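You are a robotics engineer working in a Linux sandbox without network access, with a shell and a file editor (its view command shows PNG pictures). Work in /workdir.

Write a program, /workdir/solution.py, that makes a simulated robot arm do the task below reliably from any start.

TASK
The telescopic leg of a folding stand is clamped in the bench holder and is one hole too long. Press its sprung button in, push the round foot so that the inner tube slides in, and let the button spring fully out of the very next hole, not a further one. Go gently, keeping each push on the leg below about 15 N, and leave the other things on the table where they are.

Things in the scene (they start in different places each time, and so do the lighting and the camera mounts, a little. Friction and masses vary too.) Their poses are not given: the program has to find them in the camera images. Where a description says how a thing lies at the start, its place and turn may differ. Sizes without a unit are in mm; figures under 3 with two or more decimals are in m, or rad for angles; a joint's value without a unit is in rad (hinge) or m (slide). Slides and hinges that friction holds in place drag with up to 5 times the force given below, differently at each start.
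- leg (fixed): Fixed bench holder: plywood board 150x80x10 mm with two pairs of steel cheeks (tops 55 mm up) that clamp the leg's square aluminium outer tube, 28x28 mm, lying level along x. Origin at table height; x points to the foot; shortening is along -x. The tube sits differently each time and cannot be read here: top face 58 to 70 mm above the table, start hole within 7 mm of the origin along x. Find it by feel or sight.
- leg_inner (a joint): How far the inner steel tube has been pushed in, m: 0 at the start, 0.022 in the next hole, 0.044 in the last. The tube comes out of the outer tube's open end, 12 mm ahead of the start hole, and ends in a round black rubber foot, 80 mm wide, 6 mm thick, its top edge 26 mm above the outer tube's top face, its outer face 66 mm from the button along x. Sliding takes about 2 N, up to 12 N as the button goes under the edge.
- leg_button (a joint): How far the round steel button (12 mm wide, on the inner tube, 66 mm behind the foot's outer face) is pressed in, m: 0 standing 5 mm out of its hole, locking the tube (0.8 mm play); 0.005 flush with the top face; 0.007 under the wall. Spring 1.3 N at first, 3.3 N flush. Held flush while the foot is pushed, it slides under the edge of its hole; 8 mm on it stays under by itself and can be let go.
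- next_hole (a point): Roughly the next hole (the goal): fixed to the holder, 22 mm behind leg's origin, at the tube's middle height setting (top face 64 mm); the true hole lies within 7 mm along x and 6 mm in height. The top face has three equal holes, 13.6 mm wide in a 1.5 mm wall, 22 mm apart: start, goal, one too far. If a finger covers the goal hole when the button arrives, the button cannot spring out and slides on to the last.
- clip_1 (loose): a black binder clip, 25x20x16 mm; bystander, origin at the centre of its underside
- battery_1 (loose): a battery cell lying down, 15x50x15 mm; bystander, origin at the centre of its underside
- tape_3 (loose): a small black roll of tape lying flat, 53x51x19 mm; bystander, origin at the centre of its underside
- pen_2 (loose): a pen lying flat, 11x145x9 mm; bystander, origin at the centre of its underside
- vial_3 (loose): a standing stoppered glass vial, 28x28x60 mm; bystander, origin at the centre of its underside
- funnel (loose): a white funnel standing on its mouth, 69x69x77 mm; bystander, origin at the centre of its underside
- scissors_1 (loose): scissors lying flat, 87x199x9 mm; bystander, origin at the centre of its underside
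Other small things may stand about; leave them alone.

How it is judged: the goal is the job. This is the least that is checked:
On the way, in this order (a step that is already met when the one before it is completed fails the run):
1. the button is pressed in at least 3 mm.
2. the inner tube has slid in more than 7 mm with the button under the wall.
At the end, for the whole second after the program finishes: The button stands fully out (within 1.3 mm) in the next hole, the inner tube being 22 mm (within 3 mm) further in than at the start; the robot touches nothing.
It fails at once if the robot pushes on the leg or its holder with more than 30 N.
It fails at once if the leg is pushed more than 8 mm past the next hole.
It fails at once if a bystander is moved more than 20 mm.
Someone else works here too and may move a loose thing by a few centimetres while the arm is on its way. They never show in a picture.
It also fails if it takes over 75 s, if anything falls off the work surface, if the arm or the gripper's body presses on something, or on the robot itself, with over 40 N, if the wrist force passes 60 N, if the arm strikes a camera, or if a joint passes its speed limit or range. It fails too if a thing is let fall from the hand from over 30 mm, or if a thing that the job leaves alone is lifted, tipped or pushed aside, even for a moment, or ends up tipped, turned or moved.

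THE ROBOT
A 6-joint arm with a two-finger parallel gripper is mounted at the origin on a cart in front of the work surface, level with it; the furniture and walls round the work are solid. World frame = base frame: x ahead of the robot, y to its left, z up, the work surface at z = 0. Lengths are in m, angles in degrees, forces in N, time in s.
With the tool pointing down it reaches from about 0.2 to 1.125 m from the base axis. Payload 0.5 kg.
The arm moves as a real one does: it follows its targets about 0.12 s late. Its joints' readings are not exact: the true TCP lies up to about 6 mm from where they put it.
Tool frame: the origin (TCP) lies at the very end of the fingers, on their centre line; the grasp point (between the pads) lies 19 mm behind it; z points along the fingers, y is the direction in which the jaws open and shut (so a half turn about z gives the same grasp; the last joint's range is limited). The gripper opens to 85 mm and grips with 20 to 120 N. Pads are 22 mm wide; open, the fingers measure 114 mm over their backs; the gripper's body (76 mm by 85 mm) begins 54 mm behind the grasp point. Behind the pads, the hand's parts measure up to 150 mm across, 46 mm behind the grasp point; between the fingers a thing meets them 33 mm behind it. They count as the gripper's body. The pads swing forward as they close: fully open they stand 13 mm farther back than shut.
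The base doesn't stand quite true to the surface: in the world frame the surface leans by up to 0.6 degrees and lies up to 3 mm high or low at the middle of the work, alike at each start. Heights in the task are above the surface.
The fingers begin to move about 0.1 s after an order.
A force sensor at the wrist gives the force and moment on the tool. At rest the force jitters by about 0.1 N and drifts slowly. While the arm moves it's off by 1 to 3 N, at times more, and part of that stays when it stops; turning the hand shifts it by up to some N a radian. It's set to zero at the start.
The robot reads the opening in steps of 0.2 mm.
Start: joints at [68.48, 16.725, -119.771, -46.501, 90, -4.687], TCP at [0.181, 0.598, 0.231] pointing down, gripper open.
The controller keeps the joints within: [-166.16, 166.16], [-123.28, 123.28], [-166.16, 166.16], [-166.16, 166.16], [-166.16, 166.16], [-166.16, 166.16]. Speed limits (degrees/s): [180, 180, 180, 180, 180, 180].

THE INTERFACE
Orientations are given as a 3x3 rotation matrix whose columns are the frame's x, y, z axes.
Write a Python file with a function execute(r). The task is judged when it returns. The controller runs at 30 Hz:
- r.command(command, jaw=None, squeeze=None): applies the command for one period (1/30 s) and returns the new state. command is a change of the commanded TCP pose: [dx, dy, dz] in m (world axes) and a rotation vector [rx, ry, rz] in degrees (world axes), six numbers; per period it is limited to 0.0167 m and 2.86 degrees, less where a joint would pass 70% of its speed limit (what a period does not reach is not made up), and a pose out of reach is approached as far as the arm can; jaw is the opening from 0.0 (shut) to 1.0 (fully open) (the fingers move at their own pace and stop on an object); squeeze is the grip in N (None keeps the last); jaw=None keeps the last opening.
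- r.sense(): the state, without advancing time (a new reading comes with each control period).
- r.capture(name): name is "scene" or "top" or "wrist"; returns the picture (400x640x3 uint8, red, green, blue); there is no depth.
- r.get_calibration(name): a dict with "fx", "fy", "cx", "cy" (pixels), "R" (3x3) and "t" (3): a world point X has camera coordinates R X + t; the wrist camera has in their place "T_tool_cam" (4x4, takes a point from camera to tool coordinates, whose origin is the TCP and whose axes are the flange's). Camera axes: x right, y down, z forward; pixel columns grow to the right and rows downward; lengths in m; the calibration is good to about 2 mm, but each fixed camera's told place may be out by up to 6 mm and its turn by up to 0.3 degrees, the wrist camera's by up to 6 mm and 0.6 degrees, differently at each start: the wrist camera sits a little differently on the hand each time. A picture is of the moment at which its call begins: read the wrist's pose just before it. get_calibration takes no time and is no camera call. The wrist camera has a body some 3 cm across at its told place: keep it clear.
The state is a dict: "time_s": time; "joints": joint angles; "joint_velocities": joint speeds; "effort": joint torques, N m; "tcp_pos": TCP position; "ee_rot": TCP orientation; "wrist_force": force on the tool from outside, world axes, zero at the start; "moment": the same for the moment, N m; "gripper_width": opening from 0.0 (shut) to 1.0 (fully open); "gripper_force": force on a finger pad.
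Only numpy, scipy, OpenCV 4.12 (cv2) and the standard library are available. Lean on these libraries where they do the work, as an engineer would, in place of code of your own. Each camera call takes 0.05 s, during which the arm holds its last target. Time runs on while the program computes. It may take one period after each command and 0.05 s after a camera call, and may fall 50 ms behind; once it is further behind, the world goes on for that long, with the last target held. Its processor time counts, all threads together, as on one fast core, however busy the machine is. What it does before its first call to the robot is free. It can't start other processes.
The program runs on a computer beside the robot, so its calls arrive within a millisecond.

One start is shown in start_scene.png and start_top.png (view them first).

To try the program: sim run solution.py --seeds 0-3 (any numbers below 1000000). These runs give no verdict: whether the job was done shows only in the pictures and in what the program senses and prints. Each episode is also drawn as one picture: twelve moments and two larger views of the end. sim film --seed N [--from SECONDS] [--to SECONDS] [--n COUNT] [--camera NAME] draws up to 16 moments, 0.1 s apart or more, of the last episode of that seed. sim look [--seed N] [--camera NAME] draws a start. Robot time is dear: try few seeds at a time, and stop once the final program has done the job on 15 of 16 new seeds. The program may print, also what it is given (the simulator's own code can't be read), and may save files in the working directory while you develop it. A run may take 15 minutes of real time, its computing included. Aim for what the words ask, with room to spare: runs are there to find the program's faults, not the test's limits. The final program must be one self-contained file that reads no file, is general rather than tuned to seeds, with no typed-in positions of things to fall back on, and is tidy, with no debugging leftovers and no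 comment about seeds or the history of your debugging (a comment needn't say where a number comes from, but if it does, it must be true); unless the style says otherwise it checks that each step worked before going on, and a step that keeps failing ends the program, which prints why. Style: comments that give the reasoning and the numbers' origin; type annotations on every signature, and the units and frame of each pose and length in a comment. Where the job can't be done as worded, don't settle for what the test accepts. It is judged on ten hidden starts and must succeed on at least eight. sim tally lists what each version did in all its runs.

View /workdir/start_scene.png

View /workdir/start_top.png

```bash
cd /workdir; ls -la; sim --help; sim run --help; sim look --help; sim film --help; nproc; python3 -V
```

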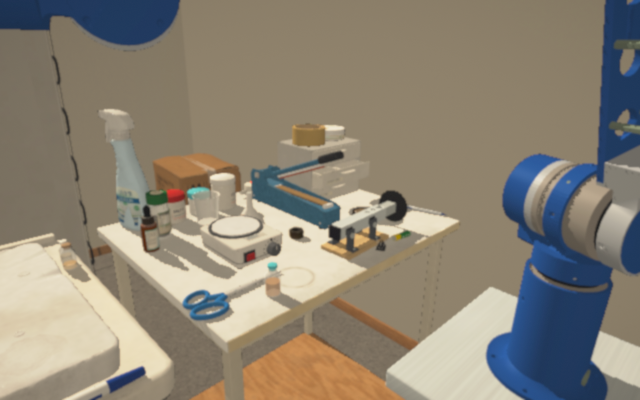

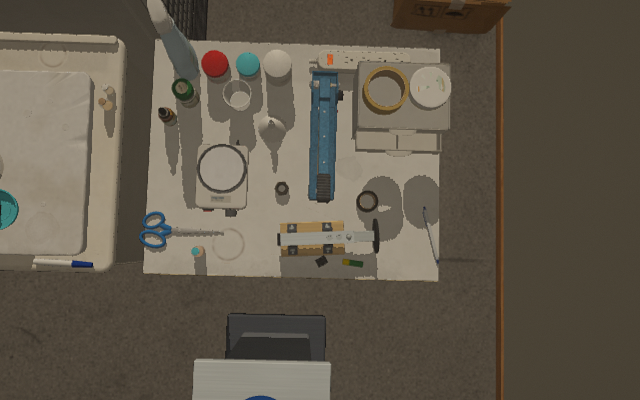

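```text
total 564
drwxr-xr-x  3 agent agent   4096 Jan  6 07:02 .
drwxr-xr-x 23 root  root    4096 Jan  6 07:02 ..
drwxr-xr-x  2 agent agent   4096 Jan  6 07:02 pics
-rw-r--r--  1 agent agent 253240 Jan  1  1970 start_scene.png
-rw-r--r--  1 agent agent 308794 Jan  1  1970 start_top.png
usage: sim [-h] {run,look,film,tally} ...

positional arguments:
  {run,look,film,tally}

options:
  -h, --help            show this help message and exit
usage: sim run [-h] [--seeds SEEDS] [--film] program

positional arguments:
  program

options:
  -h, --help     show this help message and exit
  --seeds SEEDS
  --film
usage: sim look [-h] [--seed SEED] [--camera CAMERA]

options:
  -h, --help       show this help message and exit
  --seed SEED
  --camera CAMERA
usage: sim film [-h] [--seed SEED] [--from START] [--to STOP] [--n N]
                [--camera CAMERA]

options:
  -h, --help       show this help message and exit
  --seed SEED
  --from START
  --to STOP
  --n N
  --camera CAMERA
4
Python 3.13.15
```

```bash
cd /workdir; for s in 0 1 2 3 4 5; do sim look --seed $s --camera top; done; sim look --seed 0 --camera wrist; sim look --seed 0; ls pics; sim tally
```

```text
picture: /workdir/pics/look_1.png
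picture: /workdir/pics/look_2.png
picture: /workdir/pics/look_3.png
picture: /workdir/pics/look_4.png
picture: /workdir/pics/look_5.png
picture: /workdir/pics/look_6.png
picture: /workdir/pics/look_7.png
picture: /workdir/pics/look_8.png
look_1.png
look_2.png
look_3.png
look_4.png
look_5.png
look_6.png
look_7.png
look_8.png
no runs yet
```

```bash
cd /workdir; python3 -c "
import cv2,numpy as np
I=[cv2.imread(f'pics/look_{i}.png') for i in range(1,9)]
print([i.shape for i in I])
I=[cv2.resize(i,(640,400)) for i in I]
cv2.imwrite('m.png',np.vstack([np.hstack(I[k:k+2]) for k in range(0,8,2)]))"
```

View /workdir/m.png

```text
[(400, 640, 3), (400, 640, 3), (400, 640, 3), (400, 640, 3), (400, 640, 3), (400, 640, 3), (400, 640, 3), (400, 640, 3)]
```

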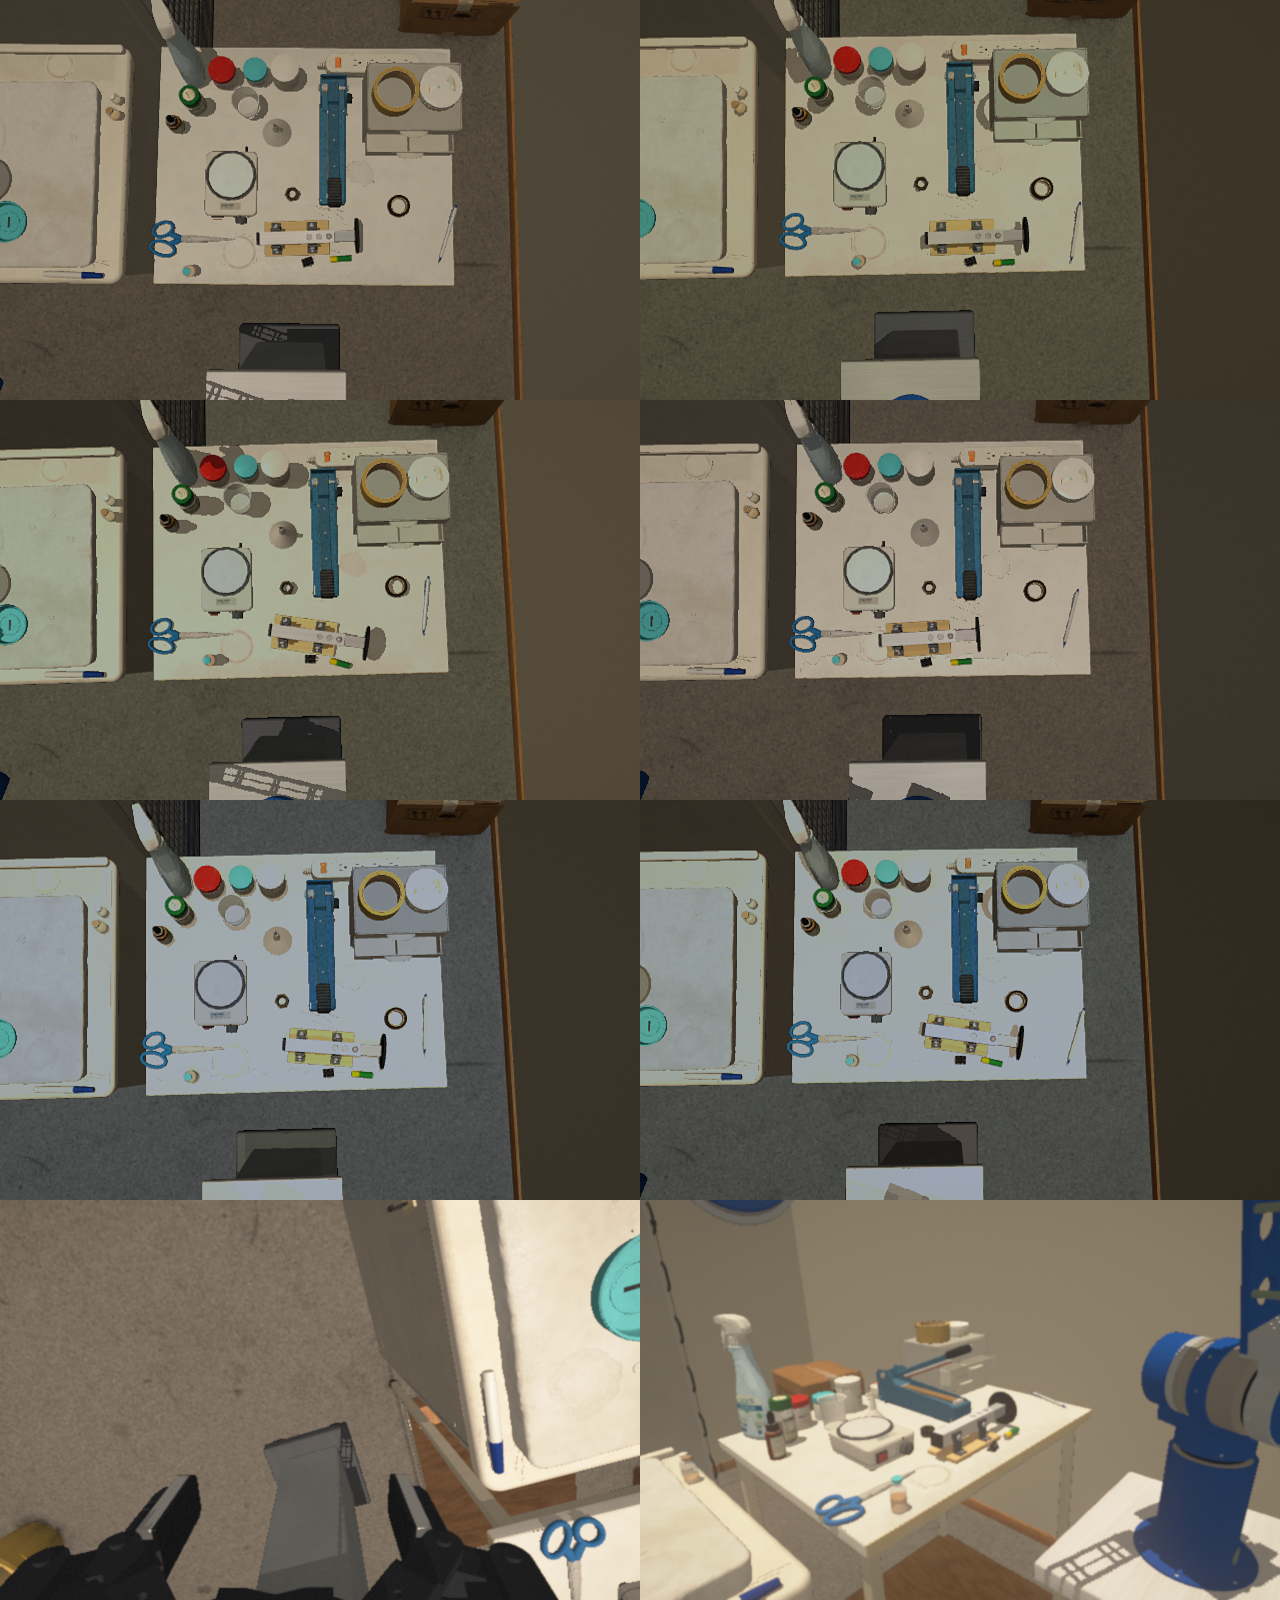

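```bash
cd /workdir; mkdir -p dev; cat > dev/p0.py <<'E'
import numpy as np, cv2, pickle
def execute(r):
    np.set_printoptions(precision=4,suppress=True)
    d={}
    for n in ("top","scene","wrist"):
        d[n]=(r.get_calibration(n),r.capture(n)); print(n,d[n][0])
    print(r.sense())
    pickle.dump(d,open('/workdir/dev/p0.pkl','wb'))
E
sim run dev/p0.py --seeds 0; python3 -c "
import cv2,numpy as np
I=[cv2.imread(f'pics/look_{i}.png')[180:300,230:410] for i in range(1,7)]
I=[cv2.resize(i,None,fx=4,fy=4,interpolation=cv2.INTER_CUBIC) for i in I]
cv2.imwrite('m.png',np.vstack([np.hstack(I[k:k+2]) for k in range(0,6,2)]))"
```

View /workdir/m.png

```text
seed 0: ran (1.45 s)
  peaks (forces smoothed over 0.04 s; joint_speed as a share of its limit): {'wrist_N': 0.06, 'joint_speed': 0.0}
  printed:
    top {'fx': 589.052238831434, 'fy': 589.052238831434, 'cx': 313.6476008108523, 'cy': 194.26661996229535, 'R': array([[ 0.0027, -1.    , -0.0012],
           [-0.9951, -0.0025, -0.0987],
           [ 0.0987,  0.0014, -0.9951]]), 't': array([-0.0845,  0.557 ,  1.333 ])}
    scene {'fx': 421.82823853793326, 'fy': 421.82823853793326, 'cx': 320.8121555086116, 'cy': 199.88669321473728, 'R': array([[-0.7409, -0.6713, -0.0232],
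           [-0.2163,  0.2711, -0.9379],
           [ 0.6359, -0.6899, -0.346 ]]), 't': array([0.3091, 0.2081, 0.5769])}
    wrist {'fx': 328.4056439071847, 'fy': 328.4056439071847, 'cx': 323.05557938811404, 'cy': 200.13783133735936, 'T_tool_cam': array([[-0.0002, -0.9455, -0.3258,  0.0828],
           [ 1.    ,  0.0001, -0.0009,  0.0167],
           [ 0.0009, -0.3258,  0.9455, -0.1421],
           [ 0.    ,  0.    ,  0.    ,  1.    ]])}
    {'time_s': 0.15, 'joints': array([  68.4803,   16.7696, -119.8485,  -46.4706,   90.0003,   -4.6865]), 'joint_velocities': array([ 0.0082, -0.0326, -0.053 ,  0.0003,  0.012 ,  0.0194]), 'effort': array([ -0.0197, -23.4111,   9.2167,  -1.7334,  -0.0258,  -0.0357]), 'tcp_pos': array([0.1807, 0.5975, 0.2301]), 'ee_rot': array([[ 0.2896,  0.9572, -0.0009],
           [ 0.9571, -0.2896, -0.0024],
           [-0.0026, -0.0002, -1.    ]]), 'wrist_force': array([ 0.033,  0.057, -0.031]), 'moment': array([ 0.0067, -0.0035, -0.0025]), 'gripper_force': 0.0, 'gripper_width': 1.0000936768149882}
1 run
```

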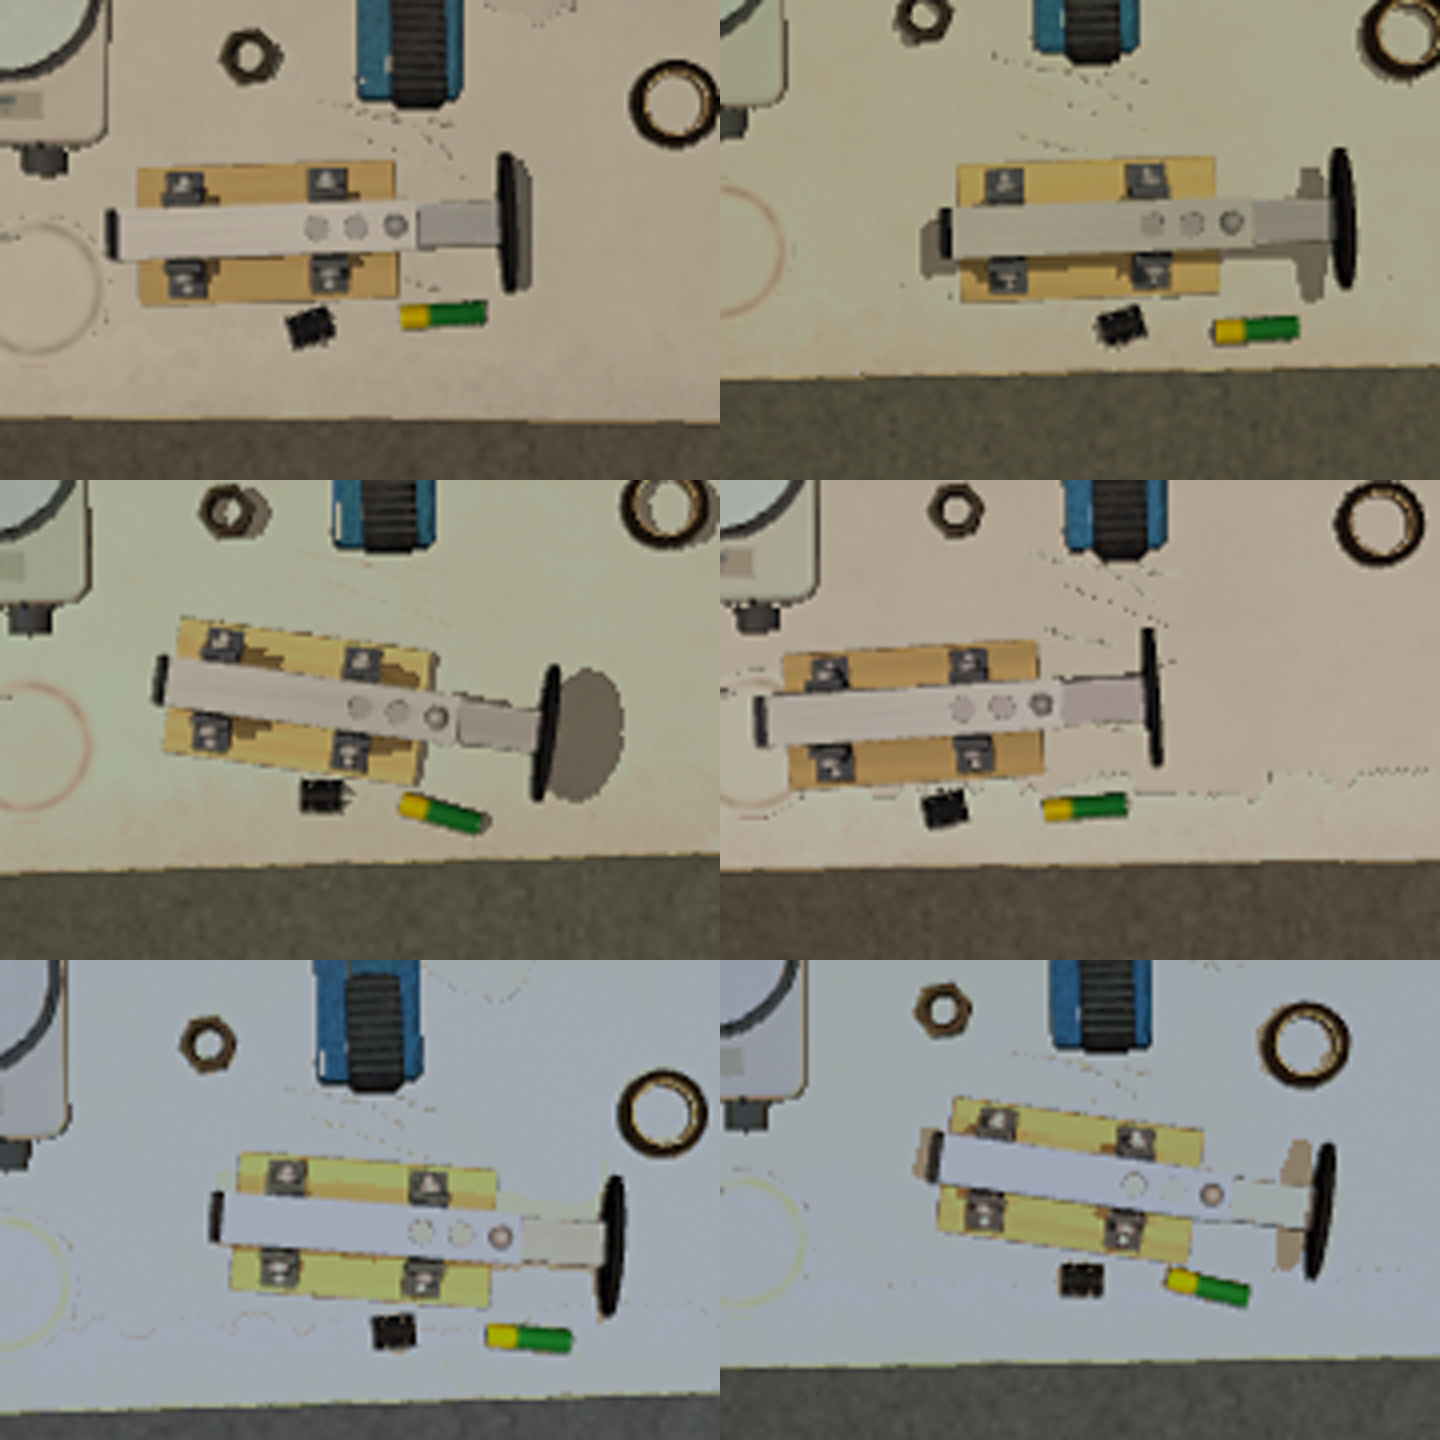

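```bash
cd /workdir; for s in 6 7 8 9 10 11 12 13 14 15; do sim look --seed $s --camera top >/dev/null; done
cat > dev/base.py <<'E'
from __future__ import annotations
from dataclasses import dataclass
from typing import Any
import cv2
import numpy as np
from scipy.spatial.transform import Rotation

DT = 1/30
class StepFailed(Exception): pass

@dataclass
class View:
    image: np.ndarray
    K: np.ndarray
    R: np.ndarray
    t: np.ndarray
    def project(self, pts):
        p = (pts @ self.R.T + self.t) @ self.K.T
        return p[..., :2] / p[..., 2:]
    def plan(self, origin, yaw, xs, ys):
        gx, gy = np.meshgrid(xs, ys)
        pts = origin + np.stack([gx, gy, 0*gx], -1) @ rot_z(yaw).T
        return cv2.remap(self.image, self.project(pts).astype(np.float32), None, cv2.INTER_LINEAR, borderMode=cv2.BORDER_REPLICATE)

def rot_z(yaw): return Rotation.from_euler("z", yaw).as_matrix()
def intrinsics(c): return np.array([[c["fx"],0,c["cx"]],[0,c["fy"],c["cy"]],[0,0,1.]])

def find_holder(view):
    step = 0.003
    xs, ys = np.arange(0.2, 1.0, step), np.arange(-0.5, 0.4, step)
    rgb = view.plan(np.array([0,0,0.04]), 0.0, xs, ys).astype(np.float32)
    grey = rgb.mean(2)
    white = rgb[grey > np.percentile(grey, 75)].mean(0)
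    rgb /= white
    grey = rgb.mean(2)
    yellow = np.clip((rgb[..., :2].min(2) - rgb[..., 2]) / (grey + 0.1) / 0.3, 0, 1)
    dark = np.clip((0.6 - grey) / 0.4, 0, 1)
    feat = cv2.GaussianBlur(np.dstack([yellow, dark]), (0, 0), 1.0)
    half = 42
    gx, gy = np.meshgrid(*[np.arange(-half, half+1)*step]*2)
    best = (-1, None, 0)
    for yaw in np.radians(np.arange(0, 360, 4)):
        x = np.cos(yaw)*gx + np.sin(yaw)*gy - 0.045
        y = np.abs(-np.sin(yaw)*gx + np.cos(yaw)*gy)
        cheeks = ((np.abs(x+0.125) < 0.011) | (np.abs(x+0.043) < 0.011)) & (y > 0.014) & (y < 0.034)
        board = (np.abs(x+0.077) < 0.075) & (y > 0.014) & (y < 0.040) & ~cheeks
        foot = (np.abs(x-0.063) < 0.005) & (y < 0.04)
        tpl = cv2.GaussianBlur(np.dstack([board, cheeks | foot]).astype(np.float32), (0,0), 1.0)
        _, sc, _, (c, rw) = cv2.minMaxLoc(cv2.matchTemplate(feat, tpl, cv2.TM_CCOEFF_NORMED))
        if sc > best[0]:
            best = (sc, np.array([xs[c+half], ys[rw+half], 0.064]) + rot_z(yaw)[:,0]*0.045, yaw)
    return best

class Arm:
    def __init__(s, r):
        s.r = r; s.state = r.sense(); s.pos = s.state["tcp_pos"].copy(); s.rot = s.state["ee_rot"].copy(); s.log=[]; s.tag=''
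    def step(s, dp=np.zeros(3), dr=np.zeros(3), jaw=None, squeeze=None):
        s.state = s.r.command(np.r_[dp, np.degrees(dr)], jaw=jaw, squeeze=squeeze)
        s.pos = s.pos + dp; s.rot = Rotation.from_rotvec(dr).as_matrix() @ s.rot
        s.log.append((s.tag,s.pos.copy(), s.state))
    def wait(s, t):
        F=[]
        for _ in range(round(t/DT)): s.step(); F.append(s.state['wrist_force'])
        return np.mean(F[len(F)//2:],0)
    def move(s, pos, rot=None, speed=0.25):
        dp = pos - s.pos
        dr = np.zeros(3) if rot is None else Rotation.from_matrix(rot @ s.rot.T).as_rotvec()
        n = int(np.ceil(max(1.5*np.linalg.norm(dp)/speed, 1.5*np.linalg.norm(dr)/np.radians(75), 0.4)/DT))
        u = np.linspace(0,1,n+1)
        for k in np.diff(u*u*(3-2*u)): s.step(k*dp, k*dr)
    def look(s):
        st = s.r.sense(); img = s.r.capture("wrist"); c = s.r.get_calibration("wrist")
        return dict(img=img, st=st, cal=c)
def hand(yaw):
    # tool y along yaw
    y = rot_z(yaw)[:,0]; z=np.array([0,0,-1.]); return np.column_stack([np.cross(y,z),y,z])
E
cat > dev/t1.py <<'E'
import sys,pickle,time; sys.path.insert(0,'dev')
from base import *
c=pickle.load(open('dev/p0.pkl','rb'))['top'][0]
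out=[]
for i in list(range(1,7))+list(range(9,19)):
    im=cv2.imread(f'pics/look_{i}.png')[...,::-1].copy()
    v=View(im,intrinsics(c),c['R'],c['t']); t=time.process_time(); b=find_holder(v); print(i,b[0],b[1].round(3),np.degrees(b[2]),time.process_time()-t)
    p=v.plan(b[1],b[2],np.arange(-.2,.12,.001),np.arange(.09,-.09,-.001)); cv2.drawMarker(p,(200,90),(255,0,0),markerSize=8); out.append(p[...,::-1])
cv2.imwrite('m.png',np.vstack([np.hstack(out[k:k+4]) for k in range(0,16,4)]))
E
python3 dev/t1.py
```

View /workdir/m.png

```text
1 0.6504774689674377 [ 0.46  -0.122  0.064] 272.0 2.270439567
2 0.6680152416229248 [ 0.463 -0.179  0.064] 272.0 2.213220555
3 0.6369073987007141 [ 0.456 -0.14   0.064] 264.0 2.244739491
4 0.5964639186859131 [ 0.46  -0.077  0.064] 272.0 2.2083312459999993
5 0.6515801548957825 [ 0.429 -0.176  0.064] 264.0 2.1957353479999995
6 0.5813369750976562 [ 0.456 -0.17   0.064] 264.0 2.2157550070000003
9 0.6865649223327637 [ 0.472 -0.132  0.064] 288.0 2.2019296930000003
10 0.608649730682373 [ 0.46  -0.053  0.064] 276.0 2.214363250999998
11 0.6070769429206848 [ 0.441 -0.104  0.064] 264.0 2.201758979000001
12 0.6339173316955566 [ 0.456 -0.137  0.064] 264.0 2.204968705999999
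13 0.6373576521873474 [ 0.478 -0.11   0.064] 272.0 2.2413461659999996
14 0.7011361122131348 [ 0.438 -0.161  0.064] 264.0 2.2016656820000016
15 0.5996811985969543 [ 0.447 -0.089  0.064] 264.0 2.216187994000002
16 0.607120931148529 [ 0.471 -0.089  0.064] 268.0 2.254664230000003
17 0.6404707431793213 [ 0.442 -0.139  0.064] 284.0 2.2799820440000005
18 0.7233168482780457 [ 0.466 -0.128  0.064] 272.0 2.2837033850000026
```

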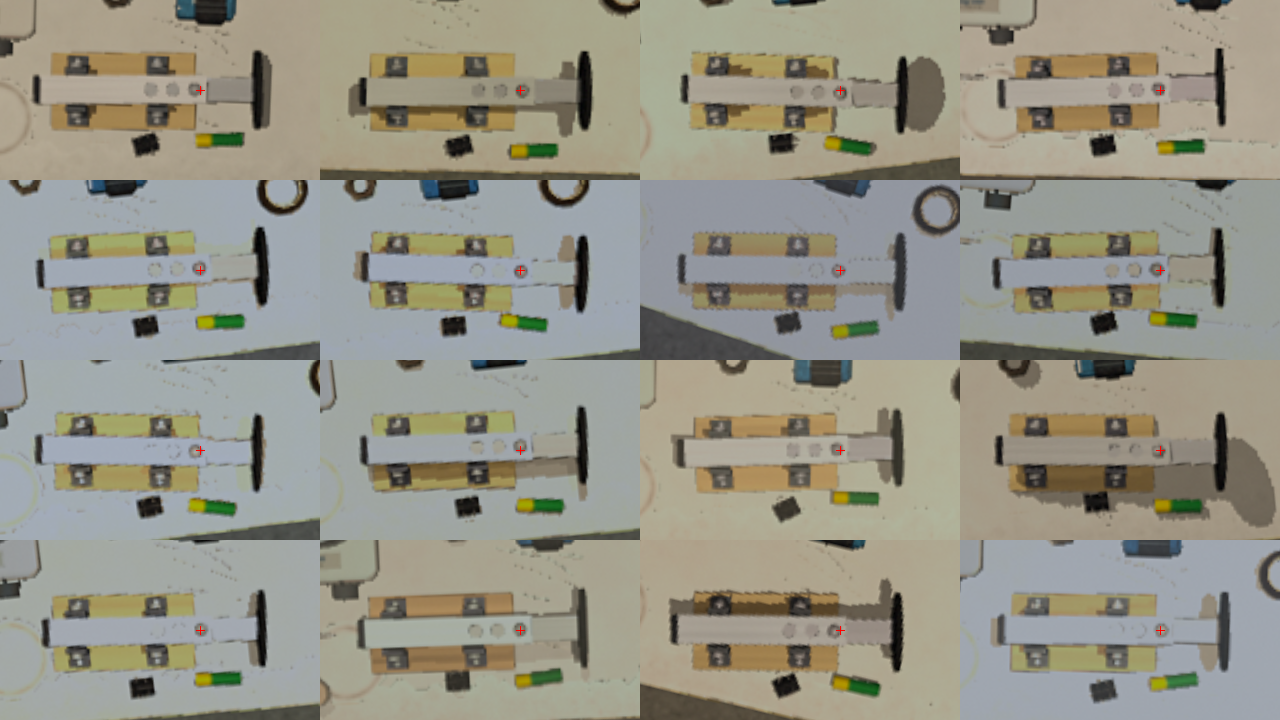

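```bash
cd /workdir; (cat dev/base.py; cat <<'E'
import pickle,os,glob
def execute(r):
    a=Arm(r); c=r.get_calibration("top")
    sc,p,yaw=find_holder(View(r.capture("top"),intrinsics(c),c["R"],c["t"]))
    print(sc,p,np.degrees(yaw))
    ex=rot_z(yaw)[:,0]; V=[]
    a.move(np.r_[p[:2],0.23],hand(yaw),0.35)
    for d,dx,z in [(0,.03,.125),(90,.02,.125),(0,0.,.125),(-90,.02,.125),(0,.03,.11)]:
        a.move(np.r_[(p+ex*dx)[:2],z],hand(yaw+np.radians(d))); a.wait(.5); V.append(a.look())
        print(a.state['time_s'],a.state['joints'].round(0),(a.state['tcp_pos']-a.pos).round(4),a.state['wrist_force'].round(2))
    a.step(jaw=62/85); a.wait(1); V.append(a.look()); print(a.state['gripper_width']*85)
    n=len(glob.glob('/workdir/dev/v*.pkl'))
    pickle.dump((p,yaw,V,a.log),open(f'/workdir/dev/v{os.getpid()}_{int(abs(p[1])*1e4)}.pkl','wb'))
E
) > dev/p1.py; sim run dev/p1.py --seeds 0; sim run dev/p1.py --seeds 6;  ls dev; python3 -c "
import cv2,numpy as np,pickle,glob
for k,f in enumerate(sorted(glob.glob('dev/v*.pkl'))):
  I=[v['img'][...,::-1] for v in pickle.load(open(f,'rb'))[2]]
  cv2.imwrite(f'm{k}.png',np.vstack([np.hstack(I[k:k+2]) for k in range(0,6,2)]))"
```

View /workdir/m0.png

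View /workdir/m1.png

```text
seed 0: stopped at 12.13 s: the arm or the gripper's body pressed on something with over 40 N (gripper body on bag_sealer_c32) (12.13 s, 1.38 s of it while the program computed)
  peaks (forces smoothed over 0.04 s; joint_speed as a share of its limit): {'wrist_N': 37.39, 'joint_speed': 0.43}
  printed:
    0.6504774689674377 [ 0.45957048 -0.12197259  0.064     ] 272.0
    5.925 [ -24.   19. -141.  -70.   90.  -26.] [0.0008 0.0008 0.0012] [ 0.91 -0.7   0.22]
    8.275 [ -24.   19. -141.  -71.   89. -114.] [ 0.0009 -0.0132  0.0023] [  1.92 -36.35   1.28]
    10.625 [ -21.   18. -143.  -71.   90.  -23.] [0.0003 0.0007 0.001 ] [ 0.78 -0.81  0.01]
seed 0 drawn, picture: /workdir/pics/film_2_0.png
1 run
seed 6: stopped at 12.17 s: the arm or the gripper's body pressed on something with over 40 N (gripper body on bag_sealer_c32) (12.17 s, 1.31 s of it while the program computed)
  peaks (forces smoothed over 0.04 s; joint_speed as a share of its limit): {'wrist_N': 43.61, 'joint_speed': 0.42}
  printed:
    0.7006675601005554 [ 0.44790576 -0.15579754  0.064     ] 288.0
    5.9583 [ -28.   19. -140.  -70.   90.  -46.] [0.0007 0.0007 0.0012] [ 0.32 -0.31  0.17]
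    8.3083 [ -27.   19. -141.  -70.   90. -135.] [-0.0001 -0.0014  0.0007] [ 0.68 -6.35 -0.  ]
    10.6917 [ -25.   18. -143.  -71.   90.  -43.] [0.0004 0.0011 0.0011] [ 0.08 -0.53  0.07]
seed 6 drawn, picture: /workdir/pics/film_3_6.png
1 run
base.py
p0.pkl
p0.py
p1.py
t1.py
```

```text
The path /workdir/m0.png does not exist. Please provide a valid path.
```

```text
The path /workdir/m1.png does not exist. Please provide a valid path.
```

View /workdir/pics/film_2_0.png

```bash
cd /workdir; sim film --seed 0 --from 5.9 --to 8.3 --n 4; sim film --seed 0 --from 5.9 --to 12 --n 6 --camera wrist;  sim film --seed 0 --from 5.9 --to 8.3 --n 4 --camera top
```

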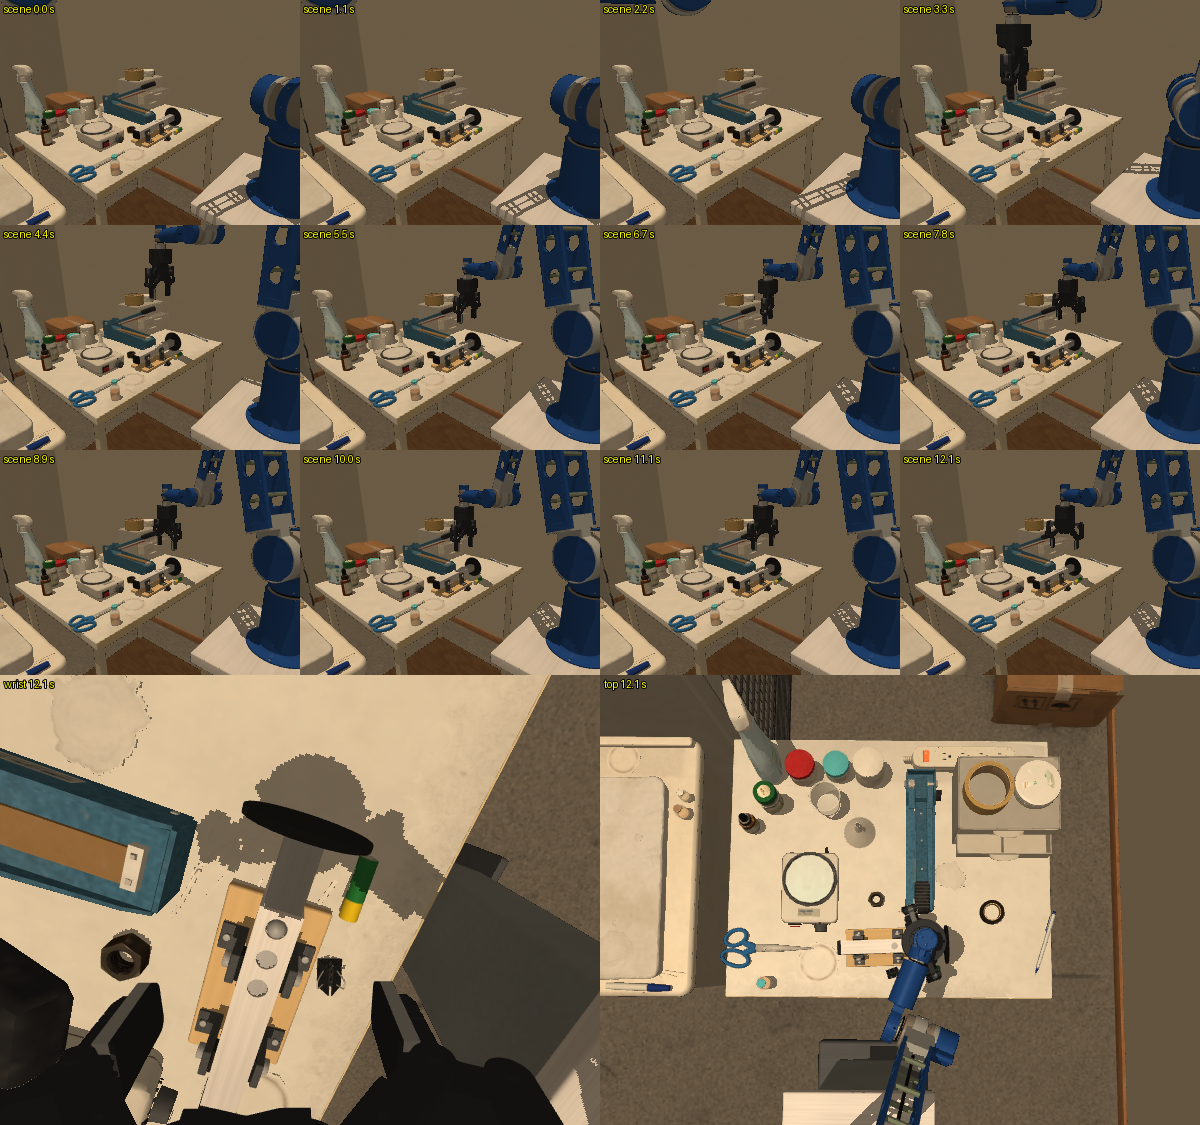

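```text
picture: /workdir/pics/part_0_0.png
picture: /workdir/pics/part_1_0.png
picture: /workdir/pics/part_2_0.png
```

View /workdir/pics/part_0_0.png

View /workdir/pics/part_1_0.png

```bash
cd /workdir; python3 -c "
import cv2,numpy as np,pickle
d=pickle.load(open('dev/p0.pkl','rb'))
a=cv2.resize(d['scene'][1][120:280,220:440,::-1],None,fx=4,fy=4,interpolation=cv2.INTER_CUBIC)
b=cv2.resize(d['top'][1][130:290,280:400,::-1],None,fx=4,fy=4,interpolation=cv2.INTER_CUBIC)
cv2.imwrite('m.png',np.hstack([a,b]))"
```

View /workdir/m.png

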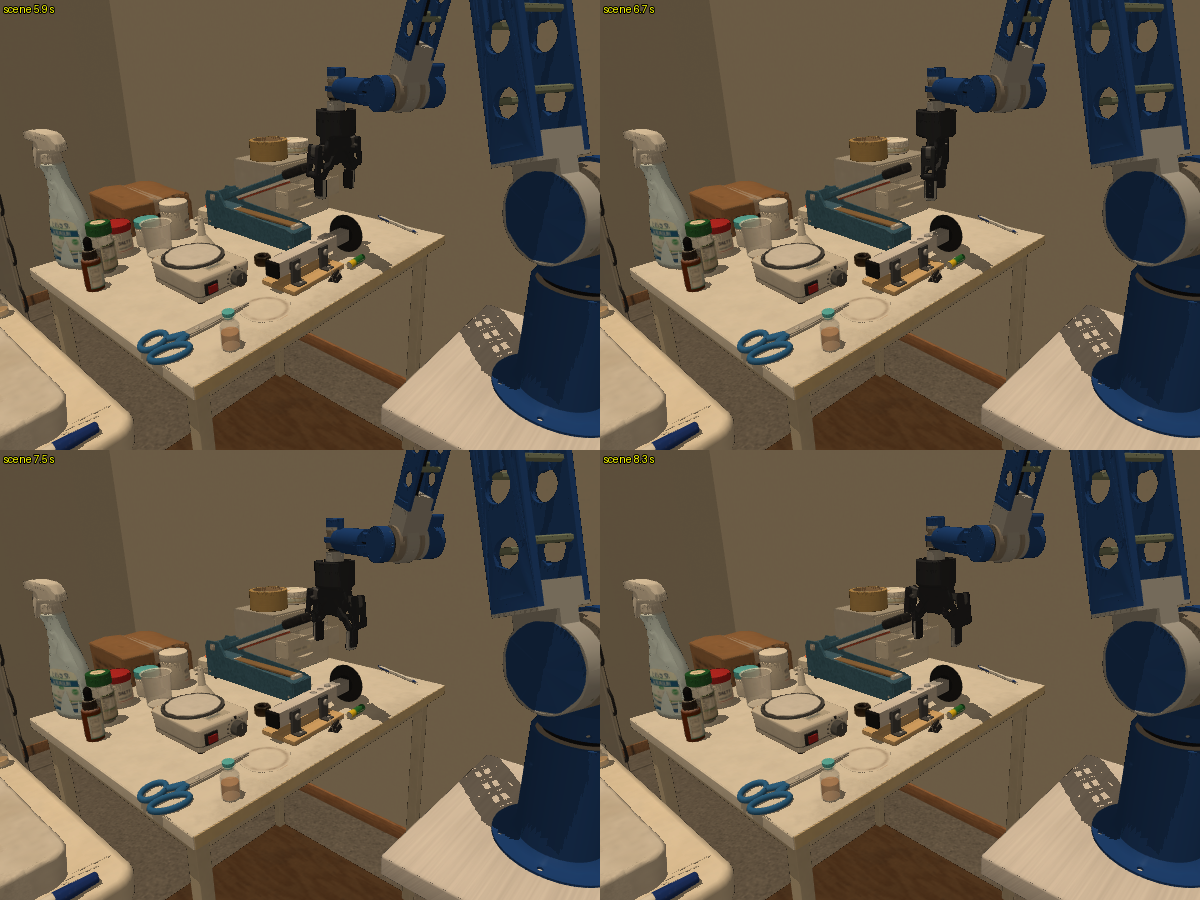

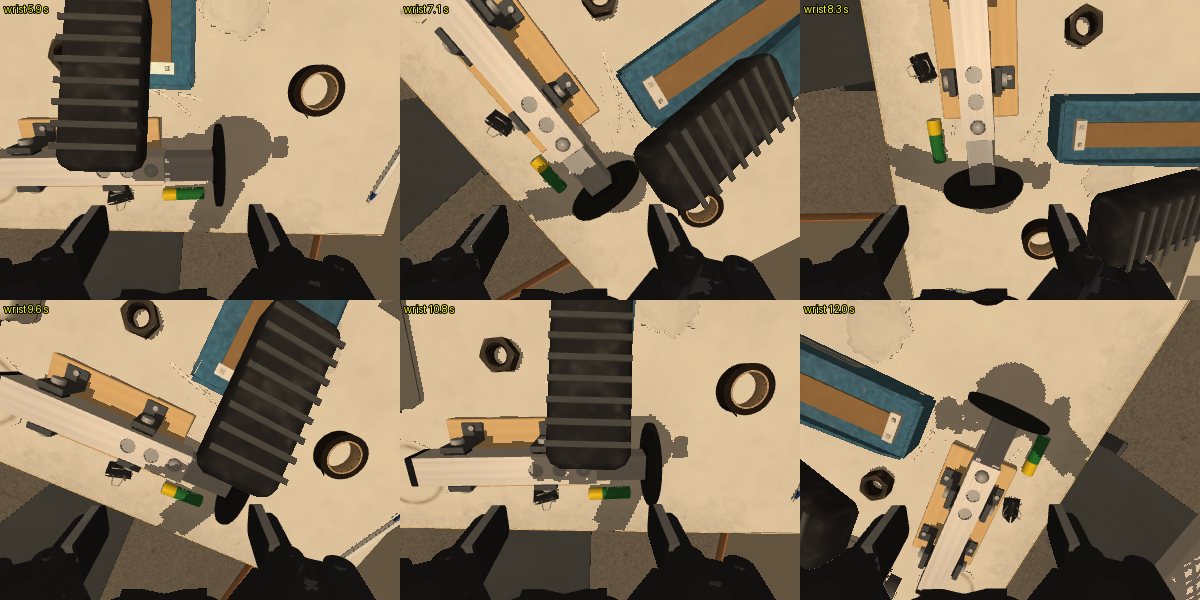

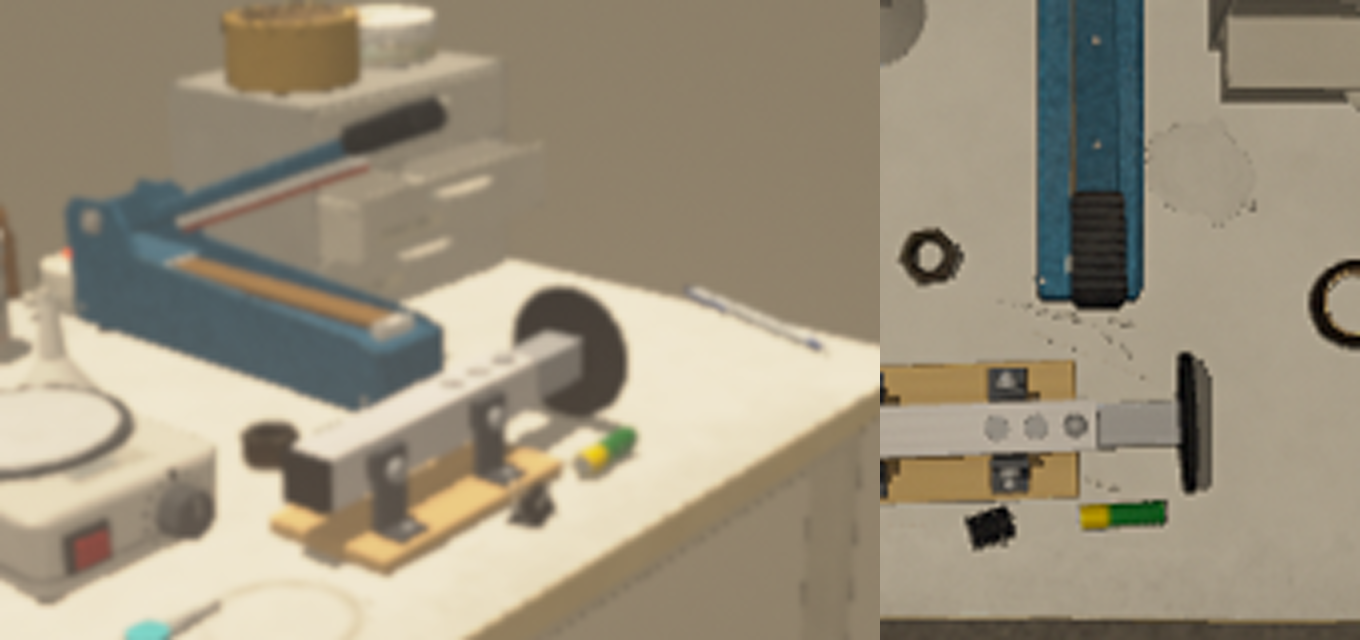

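```bash
cd /workdir; for s in $(seq 16 55); do sim look --seed $s --camera top >/dev/null; done; ls pics | grep look | wc -l
cat > dev/t2.py <<'E'
import sys,pickle,time; sys.path.insert(0,'dev')
from base import *
d=pickle.load(open('dev/p0.pkl','rb'))
def tri(obs):
    A=[];b=[]
    for n,uv in obs:
        c=d[n][0]; o=-c['R'].T@c['t']; v=c['R'].T@np.linalg.inv(intrinsics(c))@np.r_[uv,1]; v/=np.linalg.norm(v); P=np.eye(3)-np.outer(v,v);A.append(P);b.append(P@o)
    return np.linalg.lstsq(np.vstack(A),np.hstack(b),rcond=None)[0]
print('handle tip',tri([('scene',(330.5,148.5)),('top',(334.2,206.5))]),'button',tri([('scene',(220+503/4,120+357/4)),('top',(280+195/4,130+425/4))]))
c=d['top'][0]
im0=cv2.imread('pics/look_1.png',0); tpl=im0[160:212,316:350]
rows=[]
for i in list(range(1,7))+list(range(9,59)):
    im=cv2.imread(f'pics/look_{i}.png')
    v=View(im[...,::-1].copy(),intrinsics(c),c['R'],c['t']); b=find_holder(v)
    _,sc,_,(u,w)=cv2.minMaxLoc(cv2.matchTemplate(cv2.cvtColor(im,6)[120:260,270:400],tpl,cv2.TM_CCOEFF_NORMED))
    du,dv=u+270-316,w+120-160
    p=b[1]+np.array([dv,du,0])*0.00215
    mid=p+rot_z(b[2])[:,0]*0.03
    rows.append([i,b[0],sc,*p[:2],np.degrees(b[2]),*mid[:2]])
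np.set_printoptions(precision=3,suppress=True,linewidth=150); rows=np.array(rows); print(rows[np.argsort(-rows[:,6])]); print(rows.min(0),rows.max(0))
E
python3 dev/t2.py
```

```text
58
handle tip [ 0.51074404 -0.1300881   0.18705345] button [ 0.45611469 -0.12003694  0.06006885]
[[ 22.      0.663   0.909   0.48    0.055  76.      0.488   0.084]
 [ 27.      0.698   0.919   0.474  -0.204 284.      0.481  -0.233]
 [ 41.      0.713   0.948   0.47   -0.255 288.      0.479  -0.284]
 [ 40.      0.613   0.954   0.47   -0.244 280.      0.475  -0.273]
 [ 53.      0.603   0.94    0.464  -0.166 292.      0.475  -0.194]
 [ 34.      0.582   0.916   0.459  -0.171 284.      0.466  -0.2  ]
 [ 45.      0.711   0.918   0.462  -0.177 276.      0.465  -0.207]
 [ 24.      0.649   0.932   0.456  -0.119 284.      0.464  -0.149]
 [ 13.      0.637   0.919   0.463  -0.144 272.      0.464  -0.174]
 [ 23.      0.703   0.947   0.457  -0.221 280.      0.462  -0.251]
 [  9.      0.687   0.918   0.453  -0.151 288.      0.462  -0.18 ]
 [ 20.      0.688   0.957   0.456  -0.123 280.      0.462  -0.153]
 [ 21.      0.584   0.913   0.458  -0.167 276.      0.461  -0.197]
 [  1.      0.65    1.      0.46   -0.122 272.      0.461  -0.152]
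 [ 57.      0.685   0.934   0.453  -0.197 284.      0.46   -0.226]
 [ 33.      0.664   0.927   0.453  -0.196 280.      0.459  -0.225]
 [ 18.      0.723   0.928   0.455  -0.137 272.      0.456  -0.167]
 [ 25.      0.62    0.932   0.459  -0.148 264.      0.456  -0.177]
 [ 35.      0.622   0.942   0.452  -0.169 276.      0.456  -0.198]
 [ 48.      0.701   0.951   0.458  -0.144 264.      0.454  -0.174]
 [ 28.      0.632   0.954   0.451  -0.307 276.      0.454  -0.336]
 [ 17.      0.64    0.906   0.446  -0.152 284.      0.453  -0.181]
 [ 29.      0.591   0.921   0.452  -0.197 268.      0.451  -0.227]
 [ 52.      0.608   0.938   0.448  -0.109 272.      0.449  -0.139]
 [ 54.      0.642   0.959   0.449  -0.211 268.      0.448  -0.241]
 [ 38.      0.615   0.962   0.441  -0.156 284.      0.448  -0.185]
 [ 46.      0.601   0.95    0.445  -0.228 276.      0.448  -0.257]
 [ 32.      0.621   0.969   0.444  -0.106 276.      0.447  -0.135]
 [ 50.      0.608   0.927   0.448  -0.234 268.      0.447  -0.264]
 [ 31.      0.712   0.916   0.454  -0.11  256.      0.447  -0.139]
 [ 16.      0.607   0.935   0.448  -0.098 268.      0.447  -0.128]
 [  6.      0.581   0.925   0.45   -0.187 264.      0.447  -0.217]
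 [ 39.      0.672   0.92    0.441  -0.201 280.      0.446  -0.231]
 [ 14.      0.701   0.964   0.449  -0.169 264.      0.446  -0.199]
 [ 26.      0.633   0.927   0.453  -0.13  256.      0.446  -0.159]
 [  4.      0.596   0.945   0.445  -0.086 272.      0.446  -0.116]
 [ 44.      0.7     0.961   0.449  -0.187 260.      0.444  -0.217]
 [ 10.      0.609   0.953   0.44   -0.087 276.      0.443  -0.117]
 [ 47.      0.671   0.941   0.433  -0.181 288.      0.443  -0.21 ]
 [ 49.      0.681   0.94    0.448  -0.153 260.      0.442  -0.183]
 [ 55.      0.64    0.943   0.441  -0.11  272.      0.442  -0.14 ]
 [ 19.      0.61    0.922   0.441  -0.134 268.      0.44   -0.164]
 [ 12.      0.634   0.917   0.443  -0.137 264.      0.44   -0.167]
 [  2.      0.668   0.947   0.439  -0.203 272.      0.44   -0.233]
 [  5.      0.652   0.944   0.442  -0.199 264.      0.439  -0.229]
 [ 43.      0.641   0.908   0.445  -0.137 256.      0.438  -0.166]
 [  3.      0.637   0.925   0.439  -0.155 264.      0.436  -0.185]
 [ 15.      0.6     0.924   0.439  -0.11  264.      0.436  -0.14 ]
 [ 30.      0.626   0.919   0.441  -0.218 260.      0.435  -0.248]
 [ 11.      0.607   0.925   0.437  -0.125 264.      0.434  -0.155]
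 [ 56.      0.65    0.91    0.426  -0.128 284.      0.433  -0.157]
 [ 42.      0.647   0.94    0.432  -0.117 272.      0.433  -0.147]
 [ 37.      0.647   0.94    0.429  -0.139 276.      0.432  -0.169]
 [ 36.      0.642   0.945   0.436  -0.204 260.      0.431  -0.234]
 [ 58.      0.624   0.933   0.431  -0.149 268.      0.43   -0.179]
 [ 51.      0.596   0.935   0.433  -0.26  260.      0.428  -0.29 ]]
[ 1.     0.581  0.906  0.426 -0.307 76.     0.428 -0.336] [ 58.      0.723   1.      0.48    0.055 292.      0.488   0.084]
```

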